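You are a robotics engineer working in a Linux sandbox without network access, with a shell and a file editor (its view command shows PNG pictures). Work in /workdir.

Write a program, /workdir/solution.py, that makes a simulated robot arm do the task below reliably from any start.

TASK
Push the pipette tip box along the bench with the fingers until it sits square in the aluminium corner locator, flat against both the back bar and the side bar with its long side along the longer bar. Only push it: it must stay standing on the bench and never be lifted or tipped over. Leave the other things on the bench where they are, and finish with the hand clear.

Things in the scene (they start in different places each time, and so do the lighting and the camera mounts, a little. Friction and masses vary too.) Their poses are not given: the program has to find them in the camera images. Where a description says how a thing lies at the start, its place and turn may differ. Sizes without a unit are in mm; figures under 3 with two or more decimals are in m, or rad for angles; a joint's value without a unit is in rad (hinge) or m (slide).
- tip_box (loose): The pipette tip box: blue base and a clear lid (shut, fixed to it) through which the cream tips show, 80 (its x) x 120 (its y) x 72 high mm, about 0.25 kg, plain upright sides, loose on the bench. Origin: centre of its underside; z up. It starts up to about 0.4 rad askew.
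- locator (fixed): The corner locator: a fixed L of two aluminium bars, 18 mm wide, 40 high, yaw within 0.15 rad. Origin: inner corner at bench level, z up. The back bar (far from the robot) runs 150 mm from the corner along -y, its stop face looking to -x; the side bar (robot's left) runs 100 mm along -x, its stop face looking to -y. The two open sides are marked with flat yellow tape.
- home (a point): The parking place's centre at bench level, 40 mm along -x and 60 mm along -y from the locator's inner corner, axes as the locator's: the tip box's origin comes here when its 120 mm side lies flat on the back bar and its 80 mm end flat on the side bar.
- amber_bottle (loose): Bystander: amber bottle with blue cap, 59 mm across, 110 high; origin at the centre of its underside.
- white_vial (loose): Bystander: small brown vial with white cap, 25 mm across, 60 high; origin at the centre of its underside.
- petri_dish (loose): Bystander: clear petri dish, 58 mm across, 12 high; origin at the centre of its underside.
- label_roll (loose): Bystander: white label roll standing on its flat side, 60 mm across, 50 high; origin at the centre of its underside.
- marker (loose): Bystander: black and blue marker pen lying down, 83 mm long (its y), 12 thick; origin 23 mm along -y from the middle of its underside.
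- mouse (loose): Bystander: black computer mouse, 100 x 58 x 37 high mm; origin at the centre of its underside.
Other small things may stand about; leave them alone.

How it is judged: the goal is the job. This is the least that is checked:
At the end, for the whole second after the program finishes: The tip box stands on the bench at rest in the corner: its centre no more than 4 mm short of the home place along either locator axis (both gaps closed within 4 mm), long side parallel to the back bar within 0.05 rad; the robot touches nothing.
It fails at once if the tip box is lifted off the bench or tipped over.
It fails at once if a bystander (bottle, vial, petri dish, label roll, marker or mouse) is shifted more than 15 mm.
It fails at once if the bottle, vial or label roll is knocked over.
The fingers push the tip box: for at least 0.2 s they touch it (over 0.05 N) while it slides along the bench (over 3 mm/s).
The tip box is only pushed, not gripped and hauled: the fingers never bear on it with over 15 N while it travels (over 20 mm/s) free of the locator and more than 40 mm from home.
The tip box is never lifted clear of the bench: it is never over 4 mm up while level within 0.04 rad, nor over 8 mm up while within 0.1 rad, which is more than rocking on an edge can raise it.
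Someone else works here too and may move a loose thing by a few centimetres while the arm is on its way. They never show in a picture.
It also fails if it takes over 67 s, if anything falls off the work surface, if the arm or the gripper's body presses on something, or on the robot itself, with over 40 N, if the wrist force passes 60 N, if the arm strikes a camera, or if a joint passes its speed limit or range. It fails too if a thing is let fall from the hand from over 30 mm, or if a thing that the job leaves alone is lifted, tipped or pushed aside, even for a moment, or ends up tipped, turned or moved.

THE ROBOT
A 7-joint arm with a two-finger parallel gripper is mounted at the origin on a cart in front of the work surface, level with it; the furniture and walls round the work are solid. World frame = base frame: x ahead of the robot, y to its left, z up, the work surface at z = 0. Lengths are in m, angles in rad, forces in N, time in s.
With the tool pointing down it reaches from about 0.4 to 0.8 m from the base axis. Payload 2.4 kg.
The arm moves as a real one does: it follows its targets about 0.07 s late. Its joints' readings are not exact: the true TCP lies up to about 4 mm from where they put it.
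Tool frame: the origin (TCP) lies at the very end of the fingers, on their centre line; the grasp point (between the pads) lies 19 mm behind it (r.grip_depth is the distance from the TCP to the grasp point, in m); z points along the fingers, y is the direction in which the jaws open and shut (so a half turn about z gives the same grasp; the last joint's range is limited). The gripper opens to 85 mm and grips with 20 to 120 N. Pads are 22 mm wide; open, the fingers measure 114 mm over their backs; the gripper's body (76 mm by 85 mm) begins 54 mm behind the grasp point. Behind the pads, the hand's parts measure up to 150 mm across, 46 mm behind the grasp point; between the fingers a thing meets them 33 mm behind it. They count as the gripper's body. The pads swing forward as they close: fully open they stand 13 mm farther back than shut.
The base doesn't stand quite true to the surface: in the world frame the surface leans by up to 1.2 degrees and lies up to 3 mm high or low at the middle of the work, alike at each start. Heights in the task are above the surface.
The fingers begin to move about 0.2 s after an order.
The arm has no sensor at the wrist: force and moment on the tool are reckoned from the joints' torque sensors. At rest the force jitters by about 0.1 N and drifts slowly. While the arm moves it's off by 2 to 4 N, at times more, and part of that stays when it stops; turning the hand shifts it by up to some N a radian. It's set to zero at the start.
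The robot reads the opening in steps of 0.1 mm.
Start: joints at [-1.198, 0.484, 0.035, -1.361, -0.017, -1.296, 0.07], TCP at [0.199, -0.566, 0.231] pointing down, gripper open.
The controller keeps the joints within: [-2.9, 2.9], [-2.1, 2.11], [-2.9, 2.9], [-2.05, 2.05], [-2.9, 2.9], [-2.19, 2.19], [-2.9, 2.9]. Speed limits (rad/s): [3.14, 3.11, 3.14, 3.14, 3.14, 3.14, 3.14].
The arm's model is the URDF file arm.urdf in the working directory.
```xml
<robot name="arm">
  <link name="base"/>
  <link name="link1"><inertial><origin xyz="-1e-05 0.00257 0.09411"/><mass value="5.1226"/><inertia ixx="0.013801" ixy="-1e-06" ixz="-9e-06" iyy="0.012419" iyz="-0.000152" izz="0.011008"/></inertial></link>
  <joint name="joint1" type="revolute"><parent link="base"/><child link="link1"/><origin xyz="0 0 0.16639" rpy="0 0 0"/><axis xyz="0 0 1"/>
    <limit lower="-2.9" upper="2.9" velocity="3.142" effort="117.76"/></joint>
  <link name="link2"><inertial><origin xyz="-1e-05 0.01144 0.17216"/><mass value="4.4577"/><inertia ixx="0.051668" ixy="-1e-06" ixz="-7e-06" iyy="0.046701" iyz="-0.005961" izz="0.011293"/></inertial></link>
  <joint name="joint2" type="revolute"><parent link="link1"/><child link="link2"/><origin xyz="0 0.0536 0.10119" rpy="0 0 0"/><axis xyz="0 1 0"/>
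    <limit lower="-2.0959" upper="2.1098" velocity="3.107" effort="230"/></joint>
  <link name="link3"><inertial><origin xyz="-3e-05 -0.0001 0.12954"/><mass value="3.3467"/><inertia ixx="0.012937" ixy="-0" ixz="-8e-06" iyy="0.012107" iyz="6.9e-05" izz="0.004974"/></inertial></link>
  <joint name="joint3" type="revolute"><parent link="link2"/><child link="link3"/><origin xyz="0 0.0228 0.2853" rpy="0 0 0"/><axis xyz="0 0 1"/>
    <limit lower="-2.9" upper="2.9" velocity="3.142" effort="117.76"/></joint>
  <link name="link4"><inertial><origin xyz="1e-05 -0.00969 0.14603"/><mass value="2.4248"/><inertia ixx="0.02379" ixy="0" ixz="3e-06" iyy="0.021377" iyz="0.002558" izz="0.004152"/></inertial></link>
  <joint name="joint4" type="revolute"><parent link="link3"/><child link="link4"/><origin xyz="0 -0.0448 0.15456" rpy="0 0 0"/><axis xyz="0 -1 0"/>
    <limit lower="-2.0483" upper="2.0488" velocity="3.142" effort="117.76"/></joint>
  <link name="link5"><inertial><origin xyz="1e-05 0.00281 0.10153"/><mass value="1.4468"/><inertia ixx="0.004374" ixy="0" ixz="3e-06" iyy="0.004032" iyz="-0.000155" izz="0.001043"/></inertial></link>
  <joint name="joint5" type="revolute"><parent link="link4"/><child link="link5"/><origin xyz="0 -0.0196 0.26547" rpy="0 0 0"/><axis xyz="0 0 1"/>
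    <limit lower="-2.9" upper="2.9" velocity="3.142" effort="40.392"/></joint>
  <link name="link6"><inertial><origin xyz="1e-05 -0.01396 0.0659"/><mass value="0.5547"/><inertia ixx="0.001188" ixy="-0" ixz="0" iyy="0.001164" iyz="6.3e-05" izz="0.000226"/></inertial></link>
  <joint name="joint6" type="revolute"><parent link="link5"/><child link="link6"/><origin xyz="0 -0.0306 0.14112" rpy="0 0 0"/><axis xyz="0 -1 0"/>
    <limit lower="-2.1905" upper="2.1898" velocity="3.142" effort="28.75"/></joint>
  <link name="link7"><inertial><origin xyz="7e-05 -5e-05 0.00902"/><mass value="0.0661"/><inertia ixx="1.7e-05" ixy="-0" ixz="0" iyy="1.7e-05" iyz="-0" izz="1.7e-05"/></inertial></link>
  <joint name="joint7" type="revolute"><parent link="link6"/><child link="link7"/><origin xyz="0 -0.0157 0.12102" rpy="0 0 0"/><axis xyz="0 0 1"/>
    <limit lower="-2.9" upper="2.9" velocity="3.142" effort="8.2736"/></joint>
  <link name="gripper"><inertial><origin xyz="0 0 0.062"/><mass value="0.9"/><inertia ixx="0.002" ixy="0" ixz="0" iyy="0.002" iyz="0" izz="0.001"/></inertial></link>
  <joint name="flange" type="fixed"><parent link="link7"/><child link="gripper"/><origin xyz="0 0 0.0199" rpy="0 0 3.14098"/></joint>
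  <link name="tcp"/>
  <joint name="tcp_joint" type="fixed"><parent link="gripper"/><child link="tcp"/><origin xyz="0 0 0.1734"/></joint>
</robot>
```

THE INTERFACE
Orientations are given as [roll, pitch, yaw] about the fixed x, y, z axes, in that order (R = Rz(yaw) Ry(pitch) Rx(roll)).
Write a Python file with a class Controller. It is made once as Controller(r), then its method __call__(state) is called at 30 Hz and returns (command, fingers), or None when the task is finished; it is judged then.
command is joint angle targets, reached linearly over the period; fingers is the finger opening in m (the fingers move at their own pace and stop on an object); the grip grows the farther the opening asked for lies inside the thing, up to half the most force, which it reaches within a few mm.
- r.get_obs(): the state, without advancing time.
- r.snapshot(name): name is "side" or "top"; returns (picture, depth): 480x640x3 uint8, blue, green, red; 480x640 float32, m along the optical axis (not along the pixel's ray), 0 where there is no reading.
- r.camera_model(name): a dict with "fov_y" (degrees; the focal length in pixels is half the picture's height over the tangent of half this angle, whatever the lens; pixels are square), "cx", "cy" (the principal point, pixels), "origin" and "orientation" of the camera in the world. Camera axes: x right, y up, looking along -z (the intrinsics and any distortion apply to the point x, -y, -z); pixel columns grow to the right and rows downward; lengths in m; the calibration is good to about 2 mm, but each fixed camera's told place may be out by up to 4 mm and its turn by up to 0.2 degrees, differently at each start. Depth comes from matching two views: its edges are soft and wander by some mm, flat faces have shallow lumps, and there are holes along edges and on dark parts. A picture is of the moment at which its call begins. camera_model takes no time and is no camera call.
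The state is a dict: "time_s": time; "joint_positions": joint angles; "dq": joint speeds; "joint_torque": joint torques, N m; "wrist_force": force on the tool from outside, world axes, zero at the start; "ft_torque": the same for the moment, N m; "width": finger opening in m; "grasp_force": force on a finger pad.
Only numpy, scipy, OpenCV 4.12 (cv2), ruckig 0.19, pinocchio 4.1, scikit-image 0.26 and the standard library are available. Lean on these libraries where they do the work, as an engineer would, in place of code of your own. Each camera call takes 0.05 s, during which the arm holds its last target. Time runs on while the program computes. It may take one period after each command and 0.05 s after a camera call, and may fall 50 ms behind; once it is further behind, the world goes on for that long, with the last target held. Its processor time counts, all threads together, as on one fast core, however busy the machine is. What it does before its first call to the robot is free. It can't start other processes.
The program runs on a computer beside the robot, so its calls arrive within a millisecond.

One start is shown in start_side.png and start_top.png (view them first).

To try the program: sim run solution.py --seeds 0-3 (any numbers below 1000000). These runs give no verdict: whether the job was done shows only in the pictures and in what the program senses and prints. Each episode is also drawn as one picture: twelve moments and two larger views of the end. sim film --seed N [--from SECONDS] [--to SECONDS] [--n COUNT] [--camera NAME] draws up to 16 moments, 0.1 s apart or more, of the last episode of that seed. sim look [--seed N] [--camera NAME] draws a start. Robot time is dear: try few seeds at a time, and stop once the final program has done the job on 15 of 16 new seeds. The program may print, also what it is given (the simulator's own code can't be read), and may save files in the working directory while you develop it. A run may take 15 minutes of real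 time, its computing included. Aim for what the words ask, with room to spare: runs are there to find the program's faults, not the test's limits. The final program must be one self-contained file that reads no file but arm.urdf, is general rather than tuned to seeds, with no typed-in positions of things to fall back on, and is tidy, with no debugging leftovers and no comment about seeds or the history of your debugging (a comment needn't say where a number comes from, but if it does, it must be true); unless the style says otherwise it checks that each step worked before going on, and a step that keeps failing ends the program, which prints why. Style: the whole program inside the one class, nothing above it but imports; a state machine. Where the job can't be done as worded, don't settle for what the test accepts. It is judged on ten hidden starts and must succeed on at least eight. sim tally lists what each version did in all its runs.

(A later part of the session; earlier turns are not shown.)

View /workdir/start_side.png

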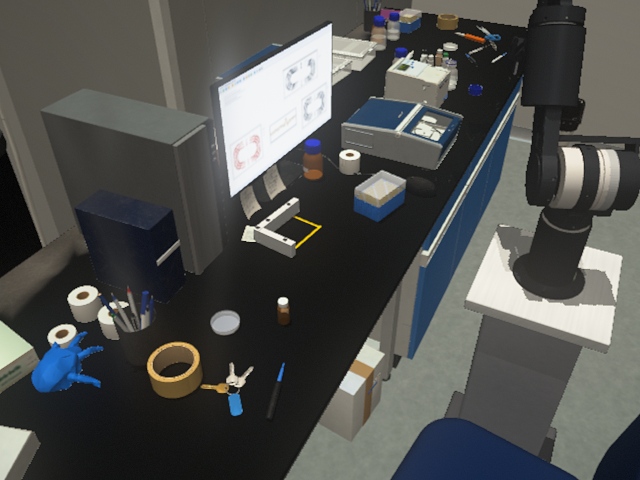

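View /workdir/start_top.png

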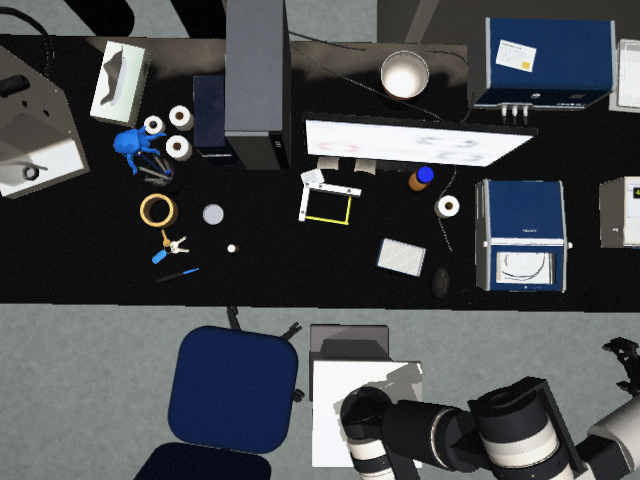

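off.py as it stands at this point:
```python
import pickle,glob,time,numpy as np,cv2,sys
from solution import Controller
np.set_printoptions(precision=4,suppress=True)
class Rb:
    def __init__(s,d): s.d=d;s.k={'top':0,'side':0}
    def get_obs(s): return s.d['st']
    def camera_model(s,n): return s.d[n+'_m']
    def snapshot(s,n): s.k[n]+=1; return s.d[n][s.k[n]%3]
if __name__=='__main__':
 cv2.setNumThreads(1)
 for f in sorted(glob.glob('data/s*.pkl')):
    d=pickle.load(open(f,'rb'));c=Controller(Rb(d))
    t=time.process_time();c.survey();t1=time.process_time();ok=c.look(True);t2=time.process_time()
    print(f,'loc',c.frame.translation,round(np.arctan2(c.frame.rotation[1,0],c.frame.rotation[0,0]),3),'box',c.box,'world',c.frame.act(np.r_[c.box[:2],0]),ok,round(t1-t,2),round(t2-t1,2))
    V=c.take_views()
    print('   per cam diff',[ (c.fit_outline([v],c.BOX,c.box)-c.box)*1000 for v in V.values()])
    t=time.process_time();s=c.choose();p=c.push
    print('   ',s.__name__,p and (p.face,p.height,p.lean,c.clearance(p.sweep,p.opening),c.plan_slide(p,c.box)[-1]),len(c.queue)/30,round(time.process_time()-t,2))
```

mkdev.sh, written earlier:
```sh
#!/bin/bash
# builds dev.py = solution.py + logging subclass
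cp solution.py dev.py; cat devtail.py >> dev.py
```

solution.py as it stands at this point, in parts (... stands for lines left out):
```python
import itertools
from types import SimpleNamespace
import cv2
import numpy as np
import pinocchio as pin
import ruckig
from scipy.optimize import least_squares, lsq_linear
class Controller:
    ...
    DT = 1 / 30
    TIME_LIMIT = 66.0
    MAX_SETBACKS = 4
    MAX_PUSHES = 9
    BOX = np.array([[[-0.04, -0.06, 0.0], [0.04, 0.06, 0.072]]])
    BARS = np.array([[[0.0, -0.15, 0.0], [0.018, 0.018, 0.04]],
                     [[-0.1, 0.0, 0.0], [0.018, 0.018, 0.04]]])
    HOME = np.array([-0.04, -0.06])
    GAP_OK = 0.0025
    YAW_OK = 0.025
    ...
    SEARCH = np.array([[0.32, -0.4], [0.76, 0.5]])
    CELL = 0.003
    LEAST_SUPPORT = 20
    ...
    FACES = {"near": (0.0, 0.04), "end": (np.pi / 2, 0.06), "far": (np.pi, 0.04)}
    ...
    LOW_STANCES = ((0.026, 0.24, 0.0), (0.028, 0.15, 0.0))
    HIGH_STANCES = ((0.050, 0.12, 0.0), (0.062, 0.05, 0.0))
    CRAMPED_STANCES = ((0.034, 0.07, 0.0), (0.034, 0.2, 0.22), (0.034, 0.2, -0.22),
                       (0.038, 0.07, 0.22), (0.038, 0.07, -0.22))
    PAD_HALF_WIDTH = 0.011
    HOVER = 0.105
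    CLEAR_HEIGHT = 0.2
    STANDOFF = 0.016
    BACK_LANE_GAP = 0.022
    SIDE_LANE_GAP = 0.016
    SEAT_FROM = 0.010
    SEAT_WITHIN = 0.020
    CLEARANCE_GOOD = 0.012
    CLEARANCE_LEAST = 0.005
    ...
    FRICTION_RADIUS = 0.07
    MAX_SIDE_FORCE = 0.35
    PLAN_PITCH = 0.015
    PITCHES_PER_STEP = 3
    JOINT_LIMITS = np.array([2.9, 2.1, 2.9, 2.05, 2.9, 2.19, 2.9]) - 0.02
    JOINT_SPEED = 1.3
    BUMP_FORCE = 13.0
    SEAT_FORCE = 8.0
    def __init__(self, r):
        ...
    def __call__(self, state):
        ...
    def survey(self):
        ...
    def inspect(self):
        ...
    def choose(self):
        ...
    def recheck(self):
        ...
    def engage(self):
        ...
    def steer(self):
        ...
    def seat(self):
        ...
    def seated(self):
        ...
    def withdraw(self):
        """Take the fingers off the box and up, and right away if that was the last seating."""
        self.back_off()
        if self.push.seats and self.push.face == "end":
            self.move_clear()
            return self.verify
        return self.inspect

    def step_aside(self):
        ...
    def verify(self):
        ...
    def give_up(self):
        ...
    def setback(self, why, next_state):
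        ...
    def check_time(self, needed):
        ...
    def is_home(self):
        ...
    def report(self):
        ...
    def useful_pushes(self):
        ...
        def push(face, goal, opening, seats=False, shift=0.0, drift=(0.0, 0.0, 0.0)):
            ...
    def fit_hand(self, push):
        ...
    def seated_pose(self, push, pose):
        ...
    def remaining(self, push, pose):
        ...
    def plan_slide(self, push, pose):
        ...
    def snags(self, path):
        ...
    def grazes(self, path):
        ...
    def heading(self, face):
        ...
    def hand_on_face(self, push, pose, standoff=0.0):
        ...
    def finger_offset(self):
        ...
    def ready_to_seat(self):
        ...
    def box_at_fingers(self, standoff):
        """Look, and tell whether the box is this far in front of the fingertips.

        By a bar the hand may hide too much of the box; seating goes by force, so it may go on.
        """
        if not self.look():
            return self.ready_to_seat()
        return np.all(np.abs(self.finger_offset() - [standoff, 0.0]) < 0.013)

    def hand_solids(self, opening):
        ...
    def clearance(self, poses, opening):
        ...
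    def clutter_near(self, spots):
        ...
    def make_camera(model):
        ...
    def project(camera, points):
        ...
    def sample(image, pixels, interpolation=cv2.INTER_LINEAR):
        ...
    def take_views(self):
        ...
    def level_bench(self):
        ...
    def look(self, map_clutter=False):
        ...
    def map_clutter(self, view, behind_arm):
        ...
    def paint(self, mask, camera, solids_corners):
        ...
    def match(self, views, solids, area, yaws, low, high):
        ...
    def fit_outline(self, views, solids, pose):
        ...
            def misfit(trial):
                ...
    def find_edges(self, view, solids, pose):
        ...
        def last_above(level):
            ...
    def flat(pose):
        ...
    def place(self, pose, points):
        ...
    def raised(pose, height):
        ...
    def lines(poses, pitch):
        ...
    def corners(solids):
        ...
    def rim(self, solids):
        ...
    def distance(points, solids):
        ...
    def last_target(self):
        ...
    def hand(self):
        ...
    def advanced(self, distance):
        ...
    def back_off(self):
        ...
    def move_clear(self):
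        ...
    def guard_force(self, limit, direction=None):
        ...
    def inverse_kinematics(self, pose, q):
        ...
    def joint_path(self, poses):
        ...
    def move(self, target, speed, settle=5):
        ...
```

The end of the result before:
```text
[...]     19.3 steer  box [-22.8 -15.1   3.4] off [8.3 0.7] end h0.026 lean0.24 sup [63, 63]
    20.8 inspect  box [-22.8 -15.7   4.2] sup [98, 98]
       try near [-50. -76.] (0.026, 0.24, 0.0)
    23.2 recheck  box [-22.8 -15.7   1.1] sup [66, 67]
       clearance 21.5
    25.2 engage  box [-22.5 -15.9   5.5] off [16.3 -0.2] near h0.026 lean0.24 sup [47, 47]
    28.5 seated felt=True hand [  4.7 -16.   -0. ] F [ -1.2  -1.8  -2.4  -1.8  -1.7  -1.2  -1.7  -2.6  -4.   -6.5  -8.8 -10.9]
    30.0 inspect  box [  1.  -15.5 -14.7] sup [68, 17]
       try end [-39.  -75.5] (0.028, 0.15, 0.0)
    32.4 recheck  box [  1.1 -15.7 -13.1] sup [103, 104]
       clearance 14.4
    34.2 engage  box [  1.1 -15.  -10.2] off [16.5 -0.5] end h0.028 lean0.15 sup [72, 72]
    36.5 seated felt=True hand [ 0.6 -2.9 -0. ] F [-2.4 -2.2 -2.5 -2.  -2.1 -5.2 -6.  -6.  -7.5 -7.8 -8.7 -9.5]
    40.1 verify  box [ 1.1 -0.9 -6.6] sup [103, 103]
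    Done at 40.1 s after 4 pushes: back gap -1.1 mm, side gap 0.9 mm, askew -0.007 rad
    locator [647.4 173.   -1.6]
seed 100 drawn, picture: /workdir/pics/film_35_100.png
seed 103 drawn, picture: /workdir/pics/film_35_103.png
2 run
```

```bash
cd /workdir; cat > sv.py <<'E'
from off import *
import pinocchio as pin
c=Controller.__new__(Controller);o=[]
for f in sorted(glob.glob('log/seat*')):
    d=pickle.load(open(f,'rb'));cam=c.make_camera(d['models']['side']);cam.pose=pin.SE3(d['cams']['side'])
    x0,y0=c.project(cam,np.array([-.04,-.06,.05])).astype(int)-50
    z=cv2.resize(d['ims'][1][0][y0:y0+90,x0:x0+100],None,fx=7,fy=7,interpolation=cv2.INTER_CUBIC);z=np.uint8(255*(z/255)**.6)
    p=(c.project(cam,c.place(d['box'],c.corners(c.BOX)[0]))-[x0,y0]+.5)*7
    cv2.polylines(z,[cv2.convexHull(np.int32(p))],True,(255,0,255),1);cv2.putText(z,f,(5,20),0,.6,(0,255,0));o.append(z)
cv2.imwrite('z.png',np.vstack([np.hstack(o[:2]),np.hstack(o[2:4])]))
E
python3 sv.py
```

View /workdir/z.png

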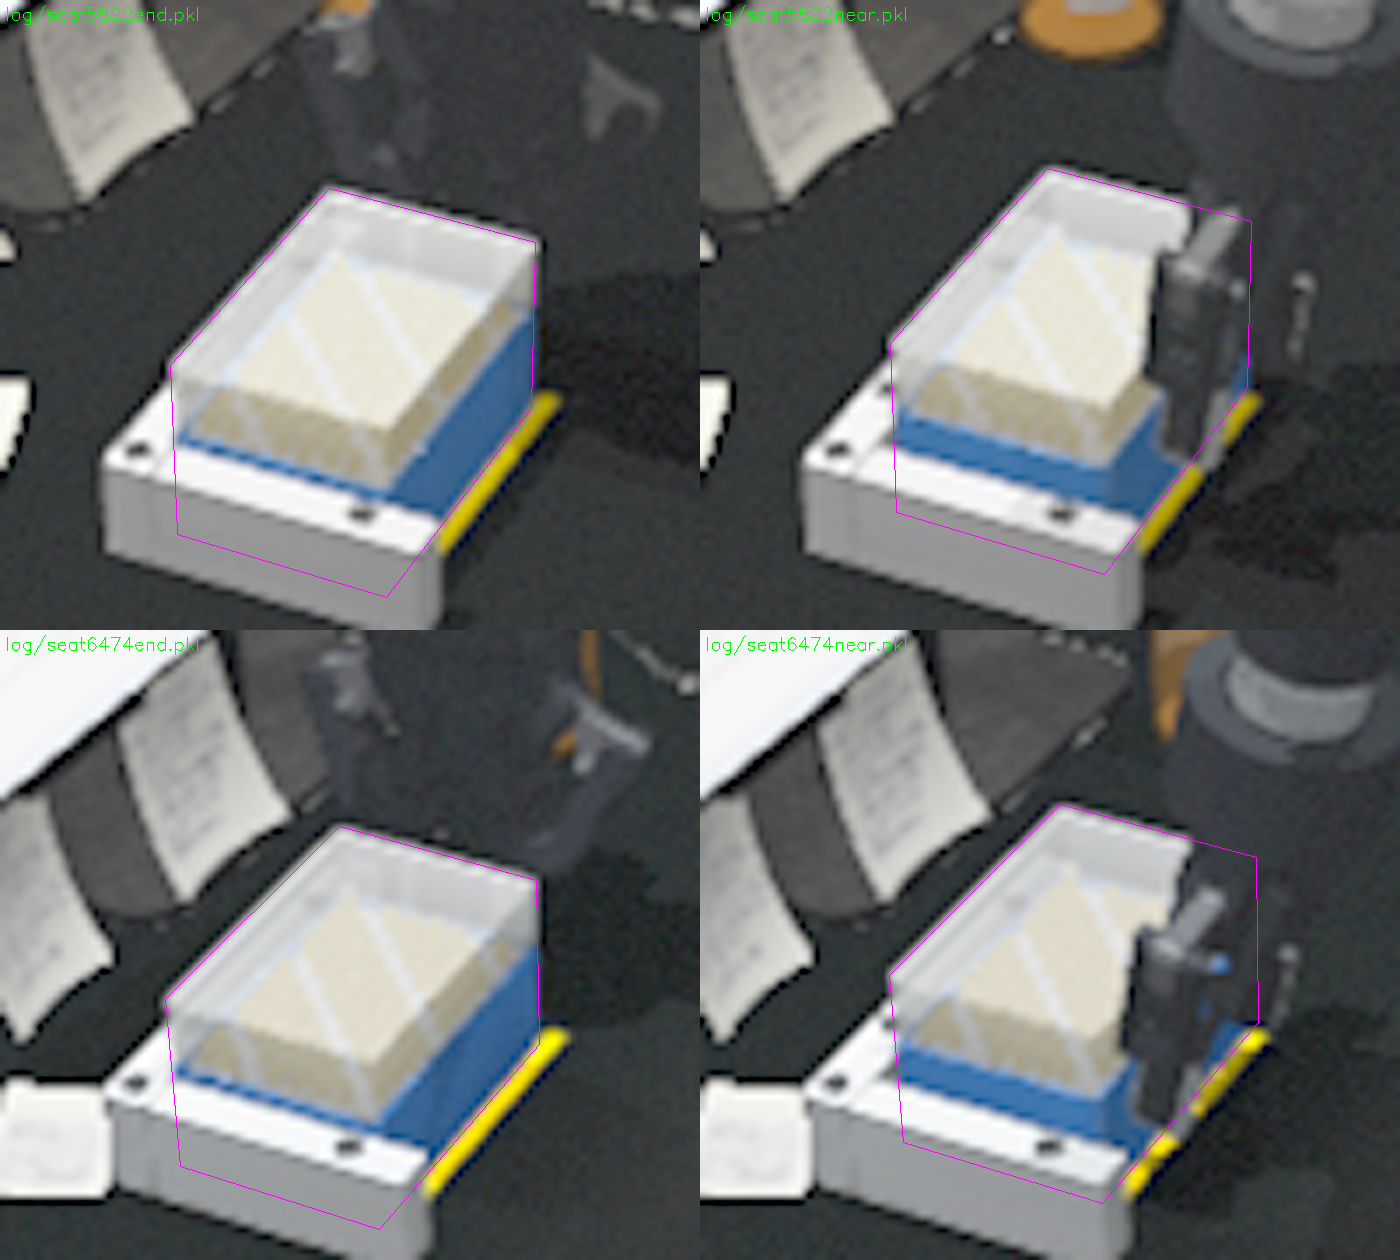

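```bash
cd /workdir; sed -i 's/\[standoff, 0.0\]) < 0.013)/[standoff, 0.0]) < [0.016, 0.013])/; s/and up, and right away if that was the last seating/and up, and out of sight after the last seating/' solution.py; grep -n "0.016, 0.013" solution.py; awk 'length>120' solution.py; sim run solution.py --seeds 200-207
```

```text
423:        return np.all(np.abs(self.finger_offset() - [standoff, 0.0]) < [0.016, 0.013])
seed 200: ran (35.73 s, 0.26 s of it while the program computed)
  peaks (forces smoothed over 0.04 s; joint_speed as a share of its limit): {'wrist_N': 9.88, 'joint_speed': 0.35}
  printed:
    Done at 34.3 s after 3 pushes: back gap -0.8 mm, side gap 0.3 mm, askew -0.000 rad
seed 201: ran (34.12 s, 0.25 s of it while the program computed)
  peaks (forces smoothed over 0.04 s; joint_speed as a share of its limit): {'wrist_N': 14.57, 'joint_speed': 0.35}
  printed:
    Done at 32.7 s after 3 pushes: back gap -0.3 mm, side gap 0.4 mm, askew 0.008 rad
seed 202: ran (35.35 s, 0.18 s of it while the program computed)
  peaks (forces smoothed over 0.04 s; joint_speed as a share of its limit): {'wrist_N': 12.32, 'joint_speed': 0.34}
  printed:
    Done at 34.0 s after 3 pushes: back gap -0.1 mm, side gap 0.4 mm, askew -0.003 rad
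seed 203: ran (36.99 s, 0.42 s of it while the program computed)
  peaks (forces smoothed over 0.04 s; joint_speed as a share of its limit): {'wrist_N': 11.49, 'joint_speed': 0.39}; upsets: ['tip_box was moved 23 mm at 4.3 s']
  printed:
    Setback at 4.9 s: things have moved since the push was planned
    Done at 35.6 s after 3 pushes: back gap -0.9 mm, side gap -0.0 mm, askew 0.007 rad
seed 204: ran (34.75 s, 0.35 s of it while the program computed)
  peaks (forces smoothed over 0.04 s; joint_speed as a share of its limit): {'wrist_N': 14.24, 'joint_speed': 0.36}
  printed:
    Done at 33.4 s after 3 pushes: back gap -0.6 mm, side gap 0.7 mm, askew -0.004 rad
seed 205: ran (35.71 s, 0.31 s of it while the program computed)
  peaks (forces smoothed over 0.04 s; joint_speed as a share of its limit): {'wrist_N': 13.06, 'joint_speed': 0.34}; upsets: ['tip_box was moved 21 mm at 4.2 s']
  printed:
    Setback at 4.9 s: things have moved since the push was planned
    Done at 34.3 s after 3 pushes: back gap -0.4 mm, side gap 1.0 mm, askew -0.007 rad
seed 206: ran (41.8 s, 0.53 s of it while the program computed)
  peaks (forces smoothed over 0.04 s; joint_speed as a share of its limit): {'wrist_N': 15.68, 'joint_speed': 0.42}; upsets: ['tip_box was moved 22 mm at 4.5 s']
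  printed:
    Setback at 5.2 s: things have moved since the push was planned
    Done at 40.4 s after 3 pushes: back gap 0.6 mm, side gap 0.6 mm, askew 0.018 rad
seed 207: ran (35.84 s, 0.31 s of it while the program computed)
  peaks (forces smoothed over 0.04 s; joint_speed as a share of its limit): {'wrist_N': 16.93, 'joint_speed': 0.36}; upsets: ['tip_box was moved 16 mm at 3.1 s']
  printed:
    Setback at 5.0 s: things have moved since the push was planned
    Done at 34.4 s after 3 pushes: back gap -0.2 mm, side gap 0.4 mm, askew -0.003 rad
seed 200 drawn, picture: /workdir/pics/film_43_200.png
seed 201 drawn, picture: /workdir/pics/film_43_201.png
seed 202 drawn, picture: /workdir/pics/film_43_202.png
seed 203 drawn, picture: /workdir/pics/film_43_203.png
seed 204 drawn, picture: /workdir/pics/film_43_204.png
seed 205 drawn, picture: /workdir/pics/film_43_205.png
seed 206 drawn, picture: /workdir/pics/film_43_206.png
seed 207 drawn, picture: /workdir/pics/film_43_207.png
8 run
```

```bash
cd /workdir; sim run solution.py --seeds 208-215
```

View /workdir/pics/film_43_206.png

```text
seed 208: ran (34.62 s, 0.52 s of it while the program computed)
  peaks (forces smoothed over 0.04 s; joint_speed as a share of its limit): {'wrist_N': 14.53, 'joint_speed': 0.35}
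  printed:
    Done at 33.2 s after 3 pushes: back gap -0.3 mm, side gap 1.5 mm, askew 0.008 rad
seed 209: ran (34.44 s, 0.28 s of it while the program computed)
  peaks (forces smoothed over 0.04 s; joint_speed as a share of its limit): {'wrist_N': 11.88, 'joint_speed': 0.35}
  printed:
    Done at 33.0 s after 3 pushes: back gap -0.2 mm, side gap 0.6 mm, askew -0.002 rad
seed 210: ran (37.15 s, 0.48 s of it while the program computed)
  peaks (forces smoothed over 0.04 s; joint_speed as a share of its limit): {'wrist_N': 11.52, 'joint_speed': 0.35}; upsets: ['tip_box was moved 23 mm at 4.5 s']
  printed:
    Setback at 5.2 s: things have moved since the push was planned
    Done at 35.8 s after 3 pushes: back gap -0.5 mm, side gap 1.0 mm, askew -0.003 rad
seed 211: ran (33.64 s, 0.28 s of it while the program computed)
  peaks (forces smoothed over 0.04 s; joint_speed as a share of its limit): {'wrist_N': 13.22, 'joint_speed': 0.35}; upsets: ['tip_box was moved 22 mm at 4.8 s']
  printed:
    Setback at 5.5 s: things have moved since the push was planned
    Done at 32.2 s after 3 pushes: back gap -0.2 mm, side gap 0.7 mm, askew 0.003 rad
seed 212: ran (35.04 s, 0.24 s of it while the program computed)
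  peaks (forces smoothed over 0.04 s; joint_speed as a share of its limit): {'wrist_N': 13.14, 'joint_speed': 0.37}
  printed:
    Done at 33.6 s after 3 pushes: back gap -1.1 mm, side gap 0.2 mm, askew -0.001 rad
seed 213: ran (34.56 s, 0.39 s of it while the program computed)
  peaks (forces smoothed over 0.04 s; joint_speed as a share of its limit): {'wrist_N': 15.08, 'joint_speed': 0.39}
  printed:
    Done at 33.2 s after 3 pushes: back gap -0.9 mm, side gap -0.7 mm, askew -0.004 rad
seed 214: ran (46.05 s, 0.58 s of it while the program computed)
  peaks (forces smoothed over 0.04 s; joint_speed as a share of its limit): {'wrist_N': 12.2, 'joint_speed': 0.39}; upsets: ['tip_box was moved 24 mm at 4.7 s']
  printed:
    Setback at 5.6 s: things have moved since the push was planned
    Done at 44.6 s after 4 pushes: back gap -0.5 mm, side gap 0.0 mm, askew 0.004 rad
seed 215: ran (37.23 s, 0.3 s of it while the program computed)
  peaks (forces smoothed over 0.04 s; joint_speed as a share of its limit): {'wrist_N': 13.81, 'joint_speed': 0.38}; upsets: ['tip_box was moved 25 mm at 3.6 s']
  printed:
    Setback at 5.1 s: things have moved since the push was planned
    Done at 35.8 s after 3 pushes: back gap -0.2 mm, side gap 0.8 mm, askew 0.002 rad
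seed 208 drawn, picture: /workdir/pics/film_51_208.png
seed 209 drawn, picture: /workdir/pics/film_51_209.png
seed 210 drawn, picture: /workdir/pics/film_51_210.png
seed 211 drawn, picture: /workdir/pics/film_51_211.png
seed 212 drawn, picture: /workdir/pics/film_51_212.png
seed 213 drawn, picture: /workdir/pics/film_51_213.png
seed 214 drawn, picture: /workdir/pics/film_51_214.png
seed 215 drawn, picture: /workdir/pics/film_51_215.png
8 run
```

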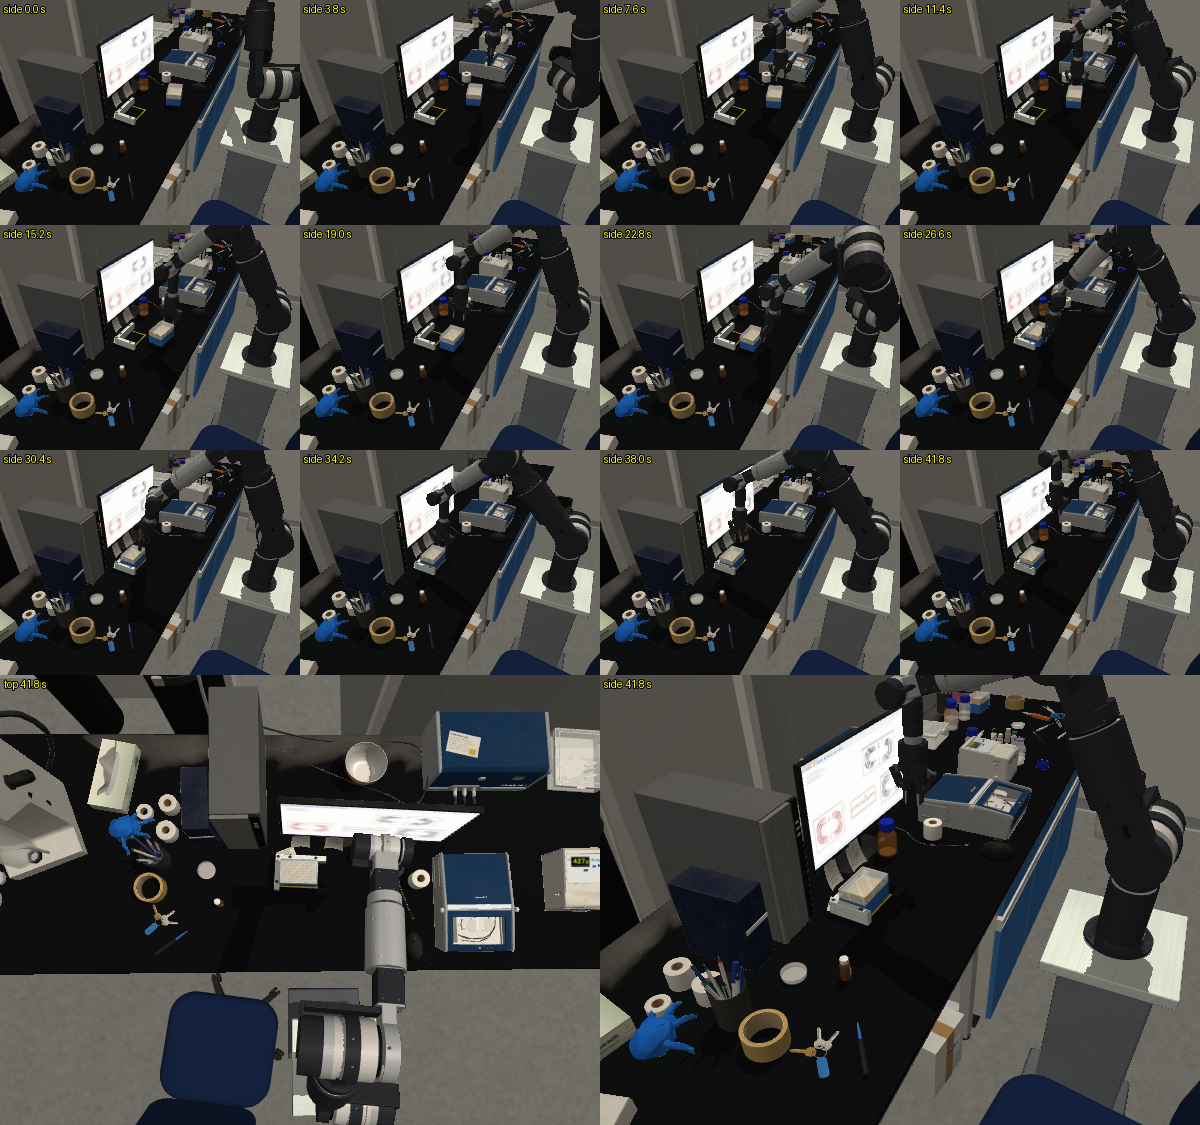

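```bash
cd /workdir; python3 - <<'E'
import cv2,glob,numpy as np
o=[]
for s in range(200,216):
    im=cv2.imread(glob.glob(f'pics/film_*_{s}.png')[0]);a=im[0:225,0:300][55:205,85:225];b=im[450:675,900:1200][55:205,85:225]
    t=cv2.resize(np.hstack([b,cv2.convertScaleAbs(cv2.absdiff(a,b),alpha=2)]),None,fx=1.7,fy=1.7);cv2.putText(t,str(s),(2,245),0,.6,(0,255,0));o.append(t)
cv2.imwrite('z.png',np.vstack([np.hstack(o[i:i+4]) for i in range(0,16,4)]))
E
sim tally | tail -25; mkdir -p dev_files; mv grab.py v.py v2.py k.py off.py ov.py p.py st.py sv.py syn.py syn2.py dev.py devA.py devtail.py mkdev.sh data log t.png s.png h.png dev_files/; rm -rf __pycache__; ls
```

View /workdir/z.png

```text
version 1, grab.py: 8 runs, on seeds 0-7; peak wrist force 0 N, highest fall 0 mm, largest shift of a thing to be left alone 0 mm
version 2, dev.py: 1 runs, on seeds 1; peak wrist force 15 N, highest fall 0 mm, largest shift of a thing to be left alone 0 mm
version 3, dev.py: 4 runs, on seeds 0-3; peak wrist force 16 N, highest fall 0 mm, largest shift of a thing to be left alone 0 mm
version 4, dev.py: 2 runs, on seeds 0,3; peak wrist force 14 N, highest fall 0 mm, largest shift of a thing to be left alone 0 mm
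version 5, dev.py: 6 runs, on seeds 4-9; peak wrist force 18 N, highest fall 0 mm, largest shift of a thing to be left alone 0 mm
version 6, devA.py: 1 runs, on seeds 9; peak wrist force 15 N, highest fall 0 mm, largest shift of a thing to be left alone 0 mm
version 7, devA.py: 1 runs, on seeds 7; peak wrist force 14 N, highest fall 0 mm, largest shift of a thing to be left alone 0 mm
version 8, solution.py: 8 runs, on seeds 100-107; peak wrist force 15 N, highest fall 0 mm, largest shift of a thing to be left alone 0 mm
version 9, dev.py: 2 runs, on seeds 100,103; peak wrist force 14 N, highest fall 0 mm, largest shift of a thing to be left alone 0 mm
version 10, dev.py: 2 runs, on seeds 100,103; peak wrist force 16 N, highest fall 0 mm, largest shift of a thing to be left alone 0 mm
version 11, solution.py as it stands: 16 runs, on seeds 200-215; peak wrist force 17 N, highest fall 0 mm, largest shift of a thing to be left alone 0 mm
arm.urdf
dev_files
pics
solution.py
start_side.png
start_top.png
z.png
```

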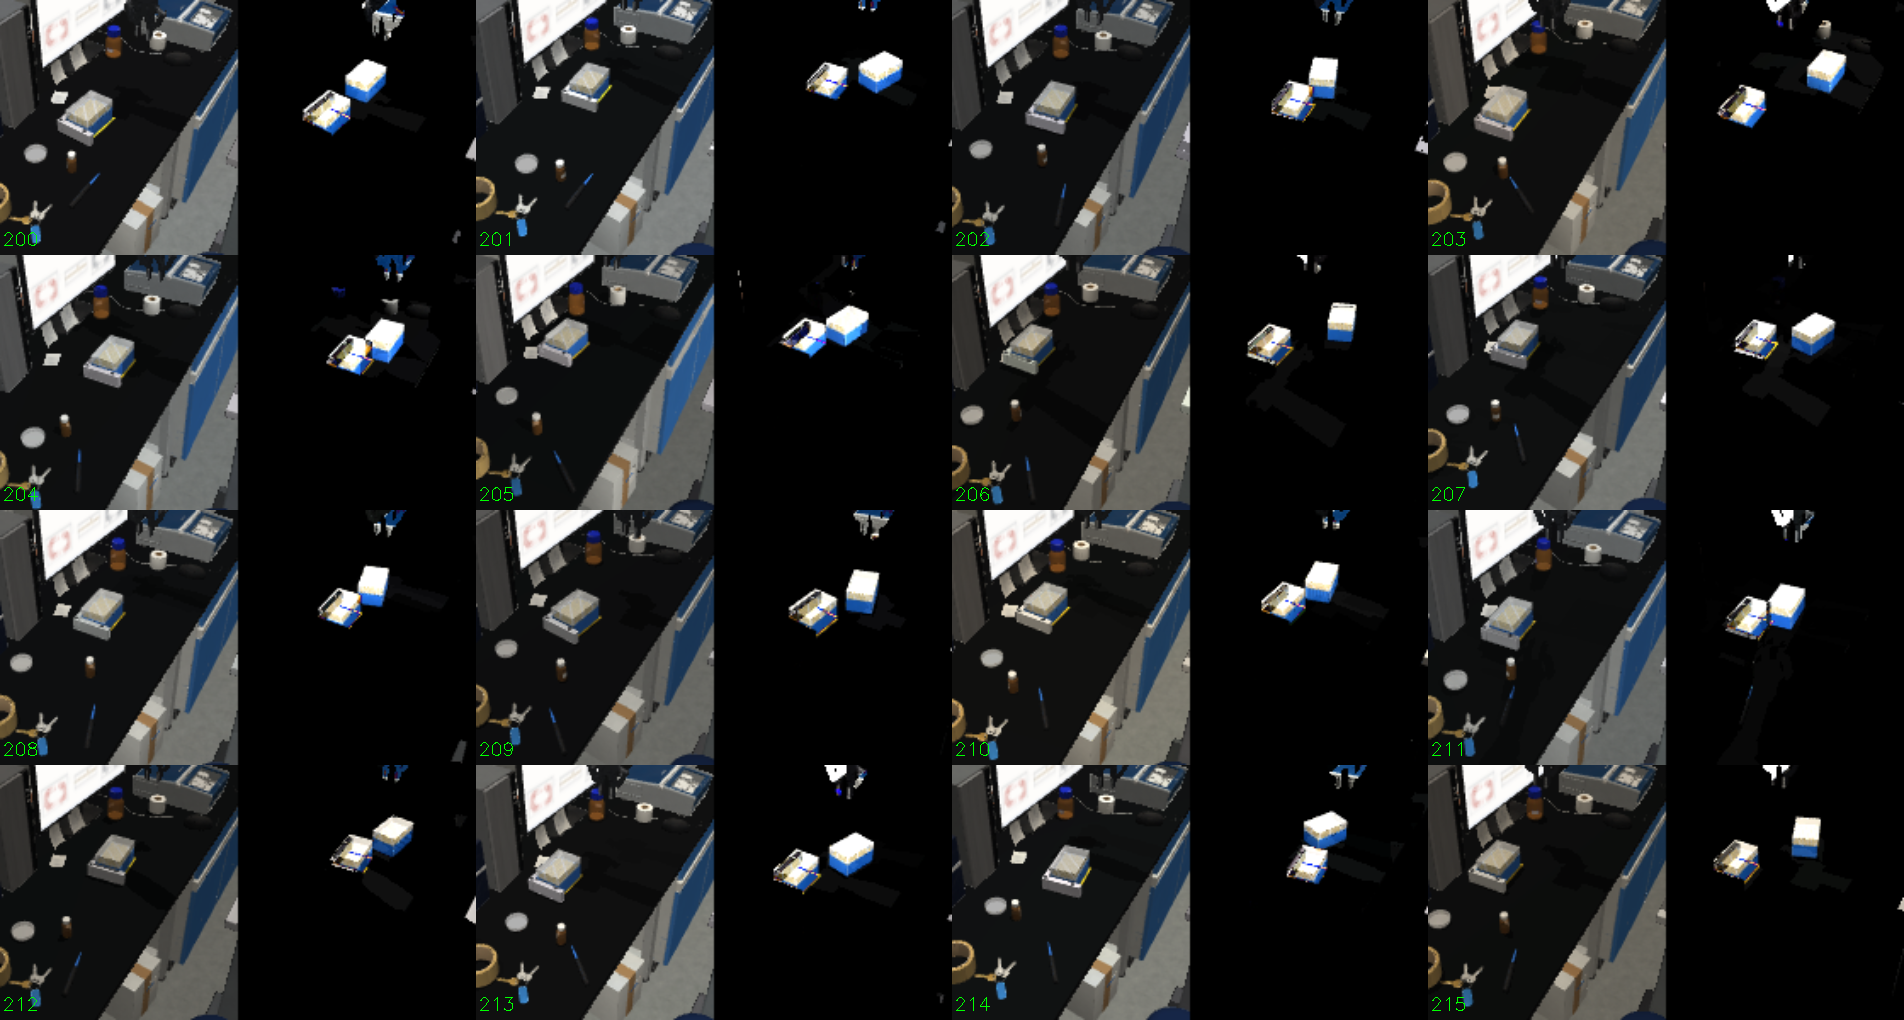

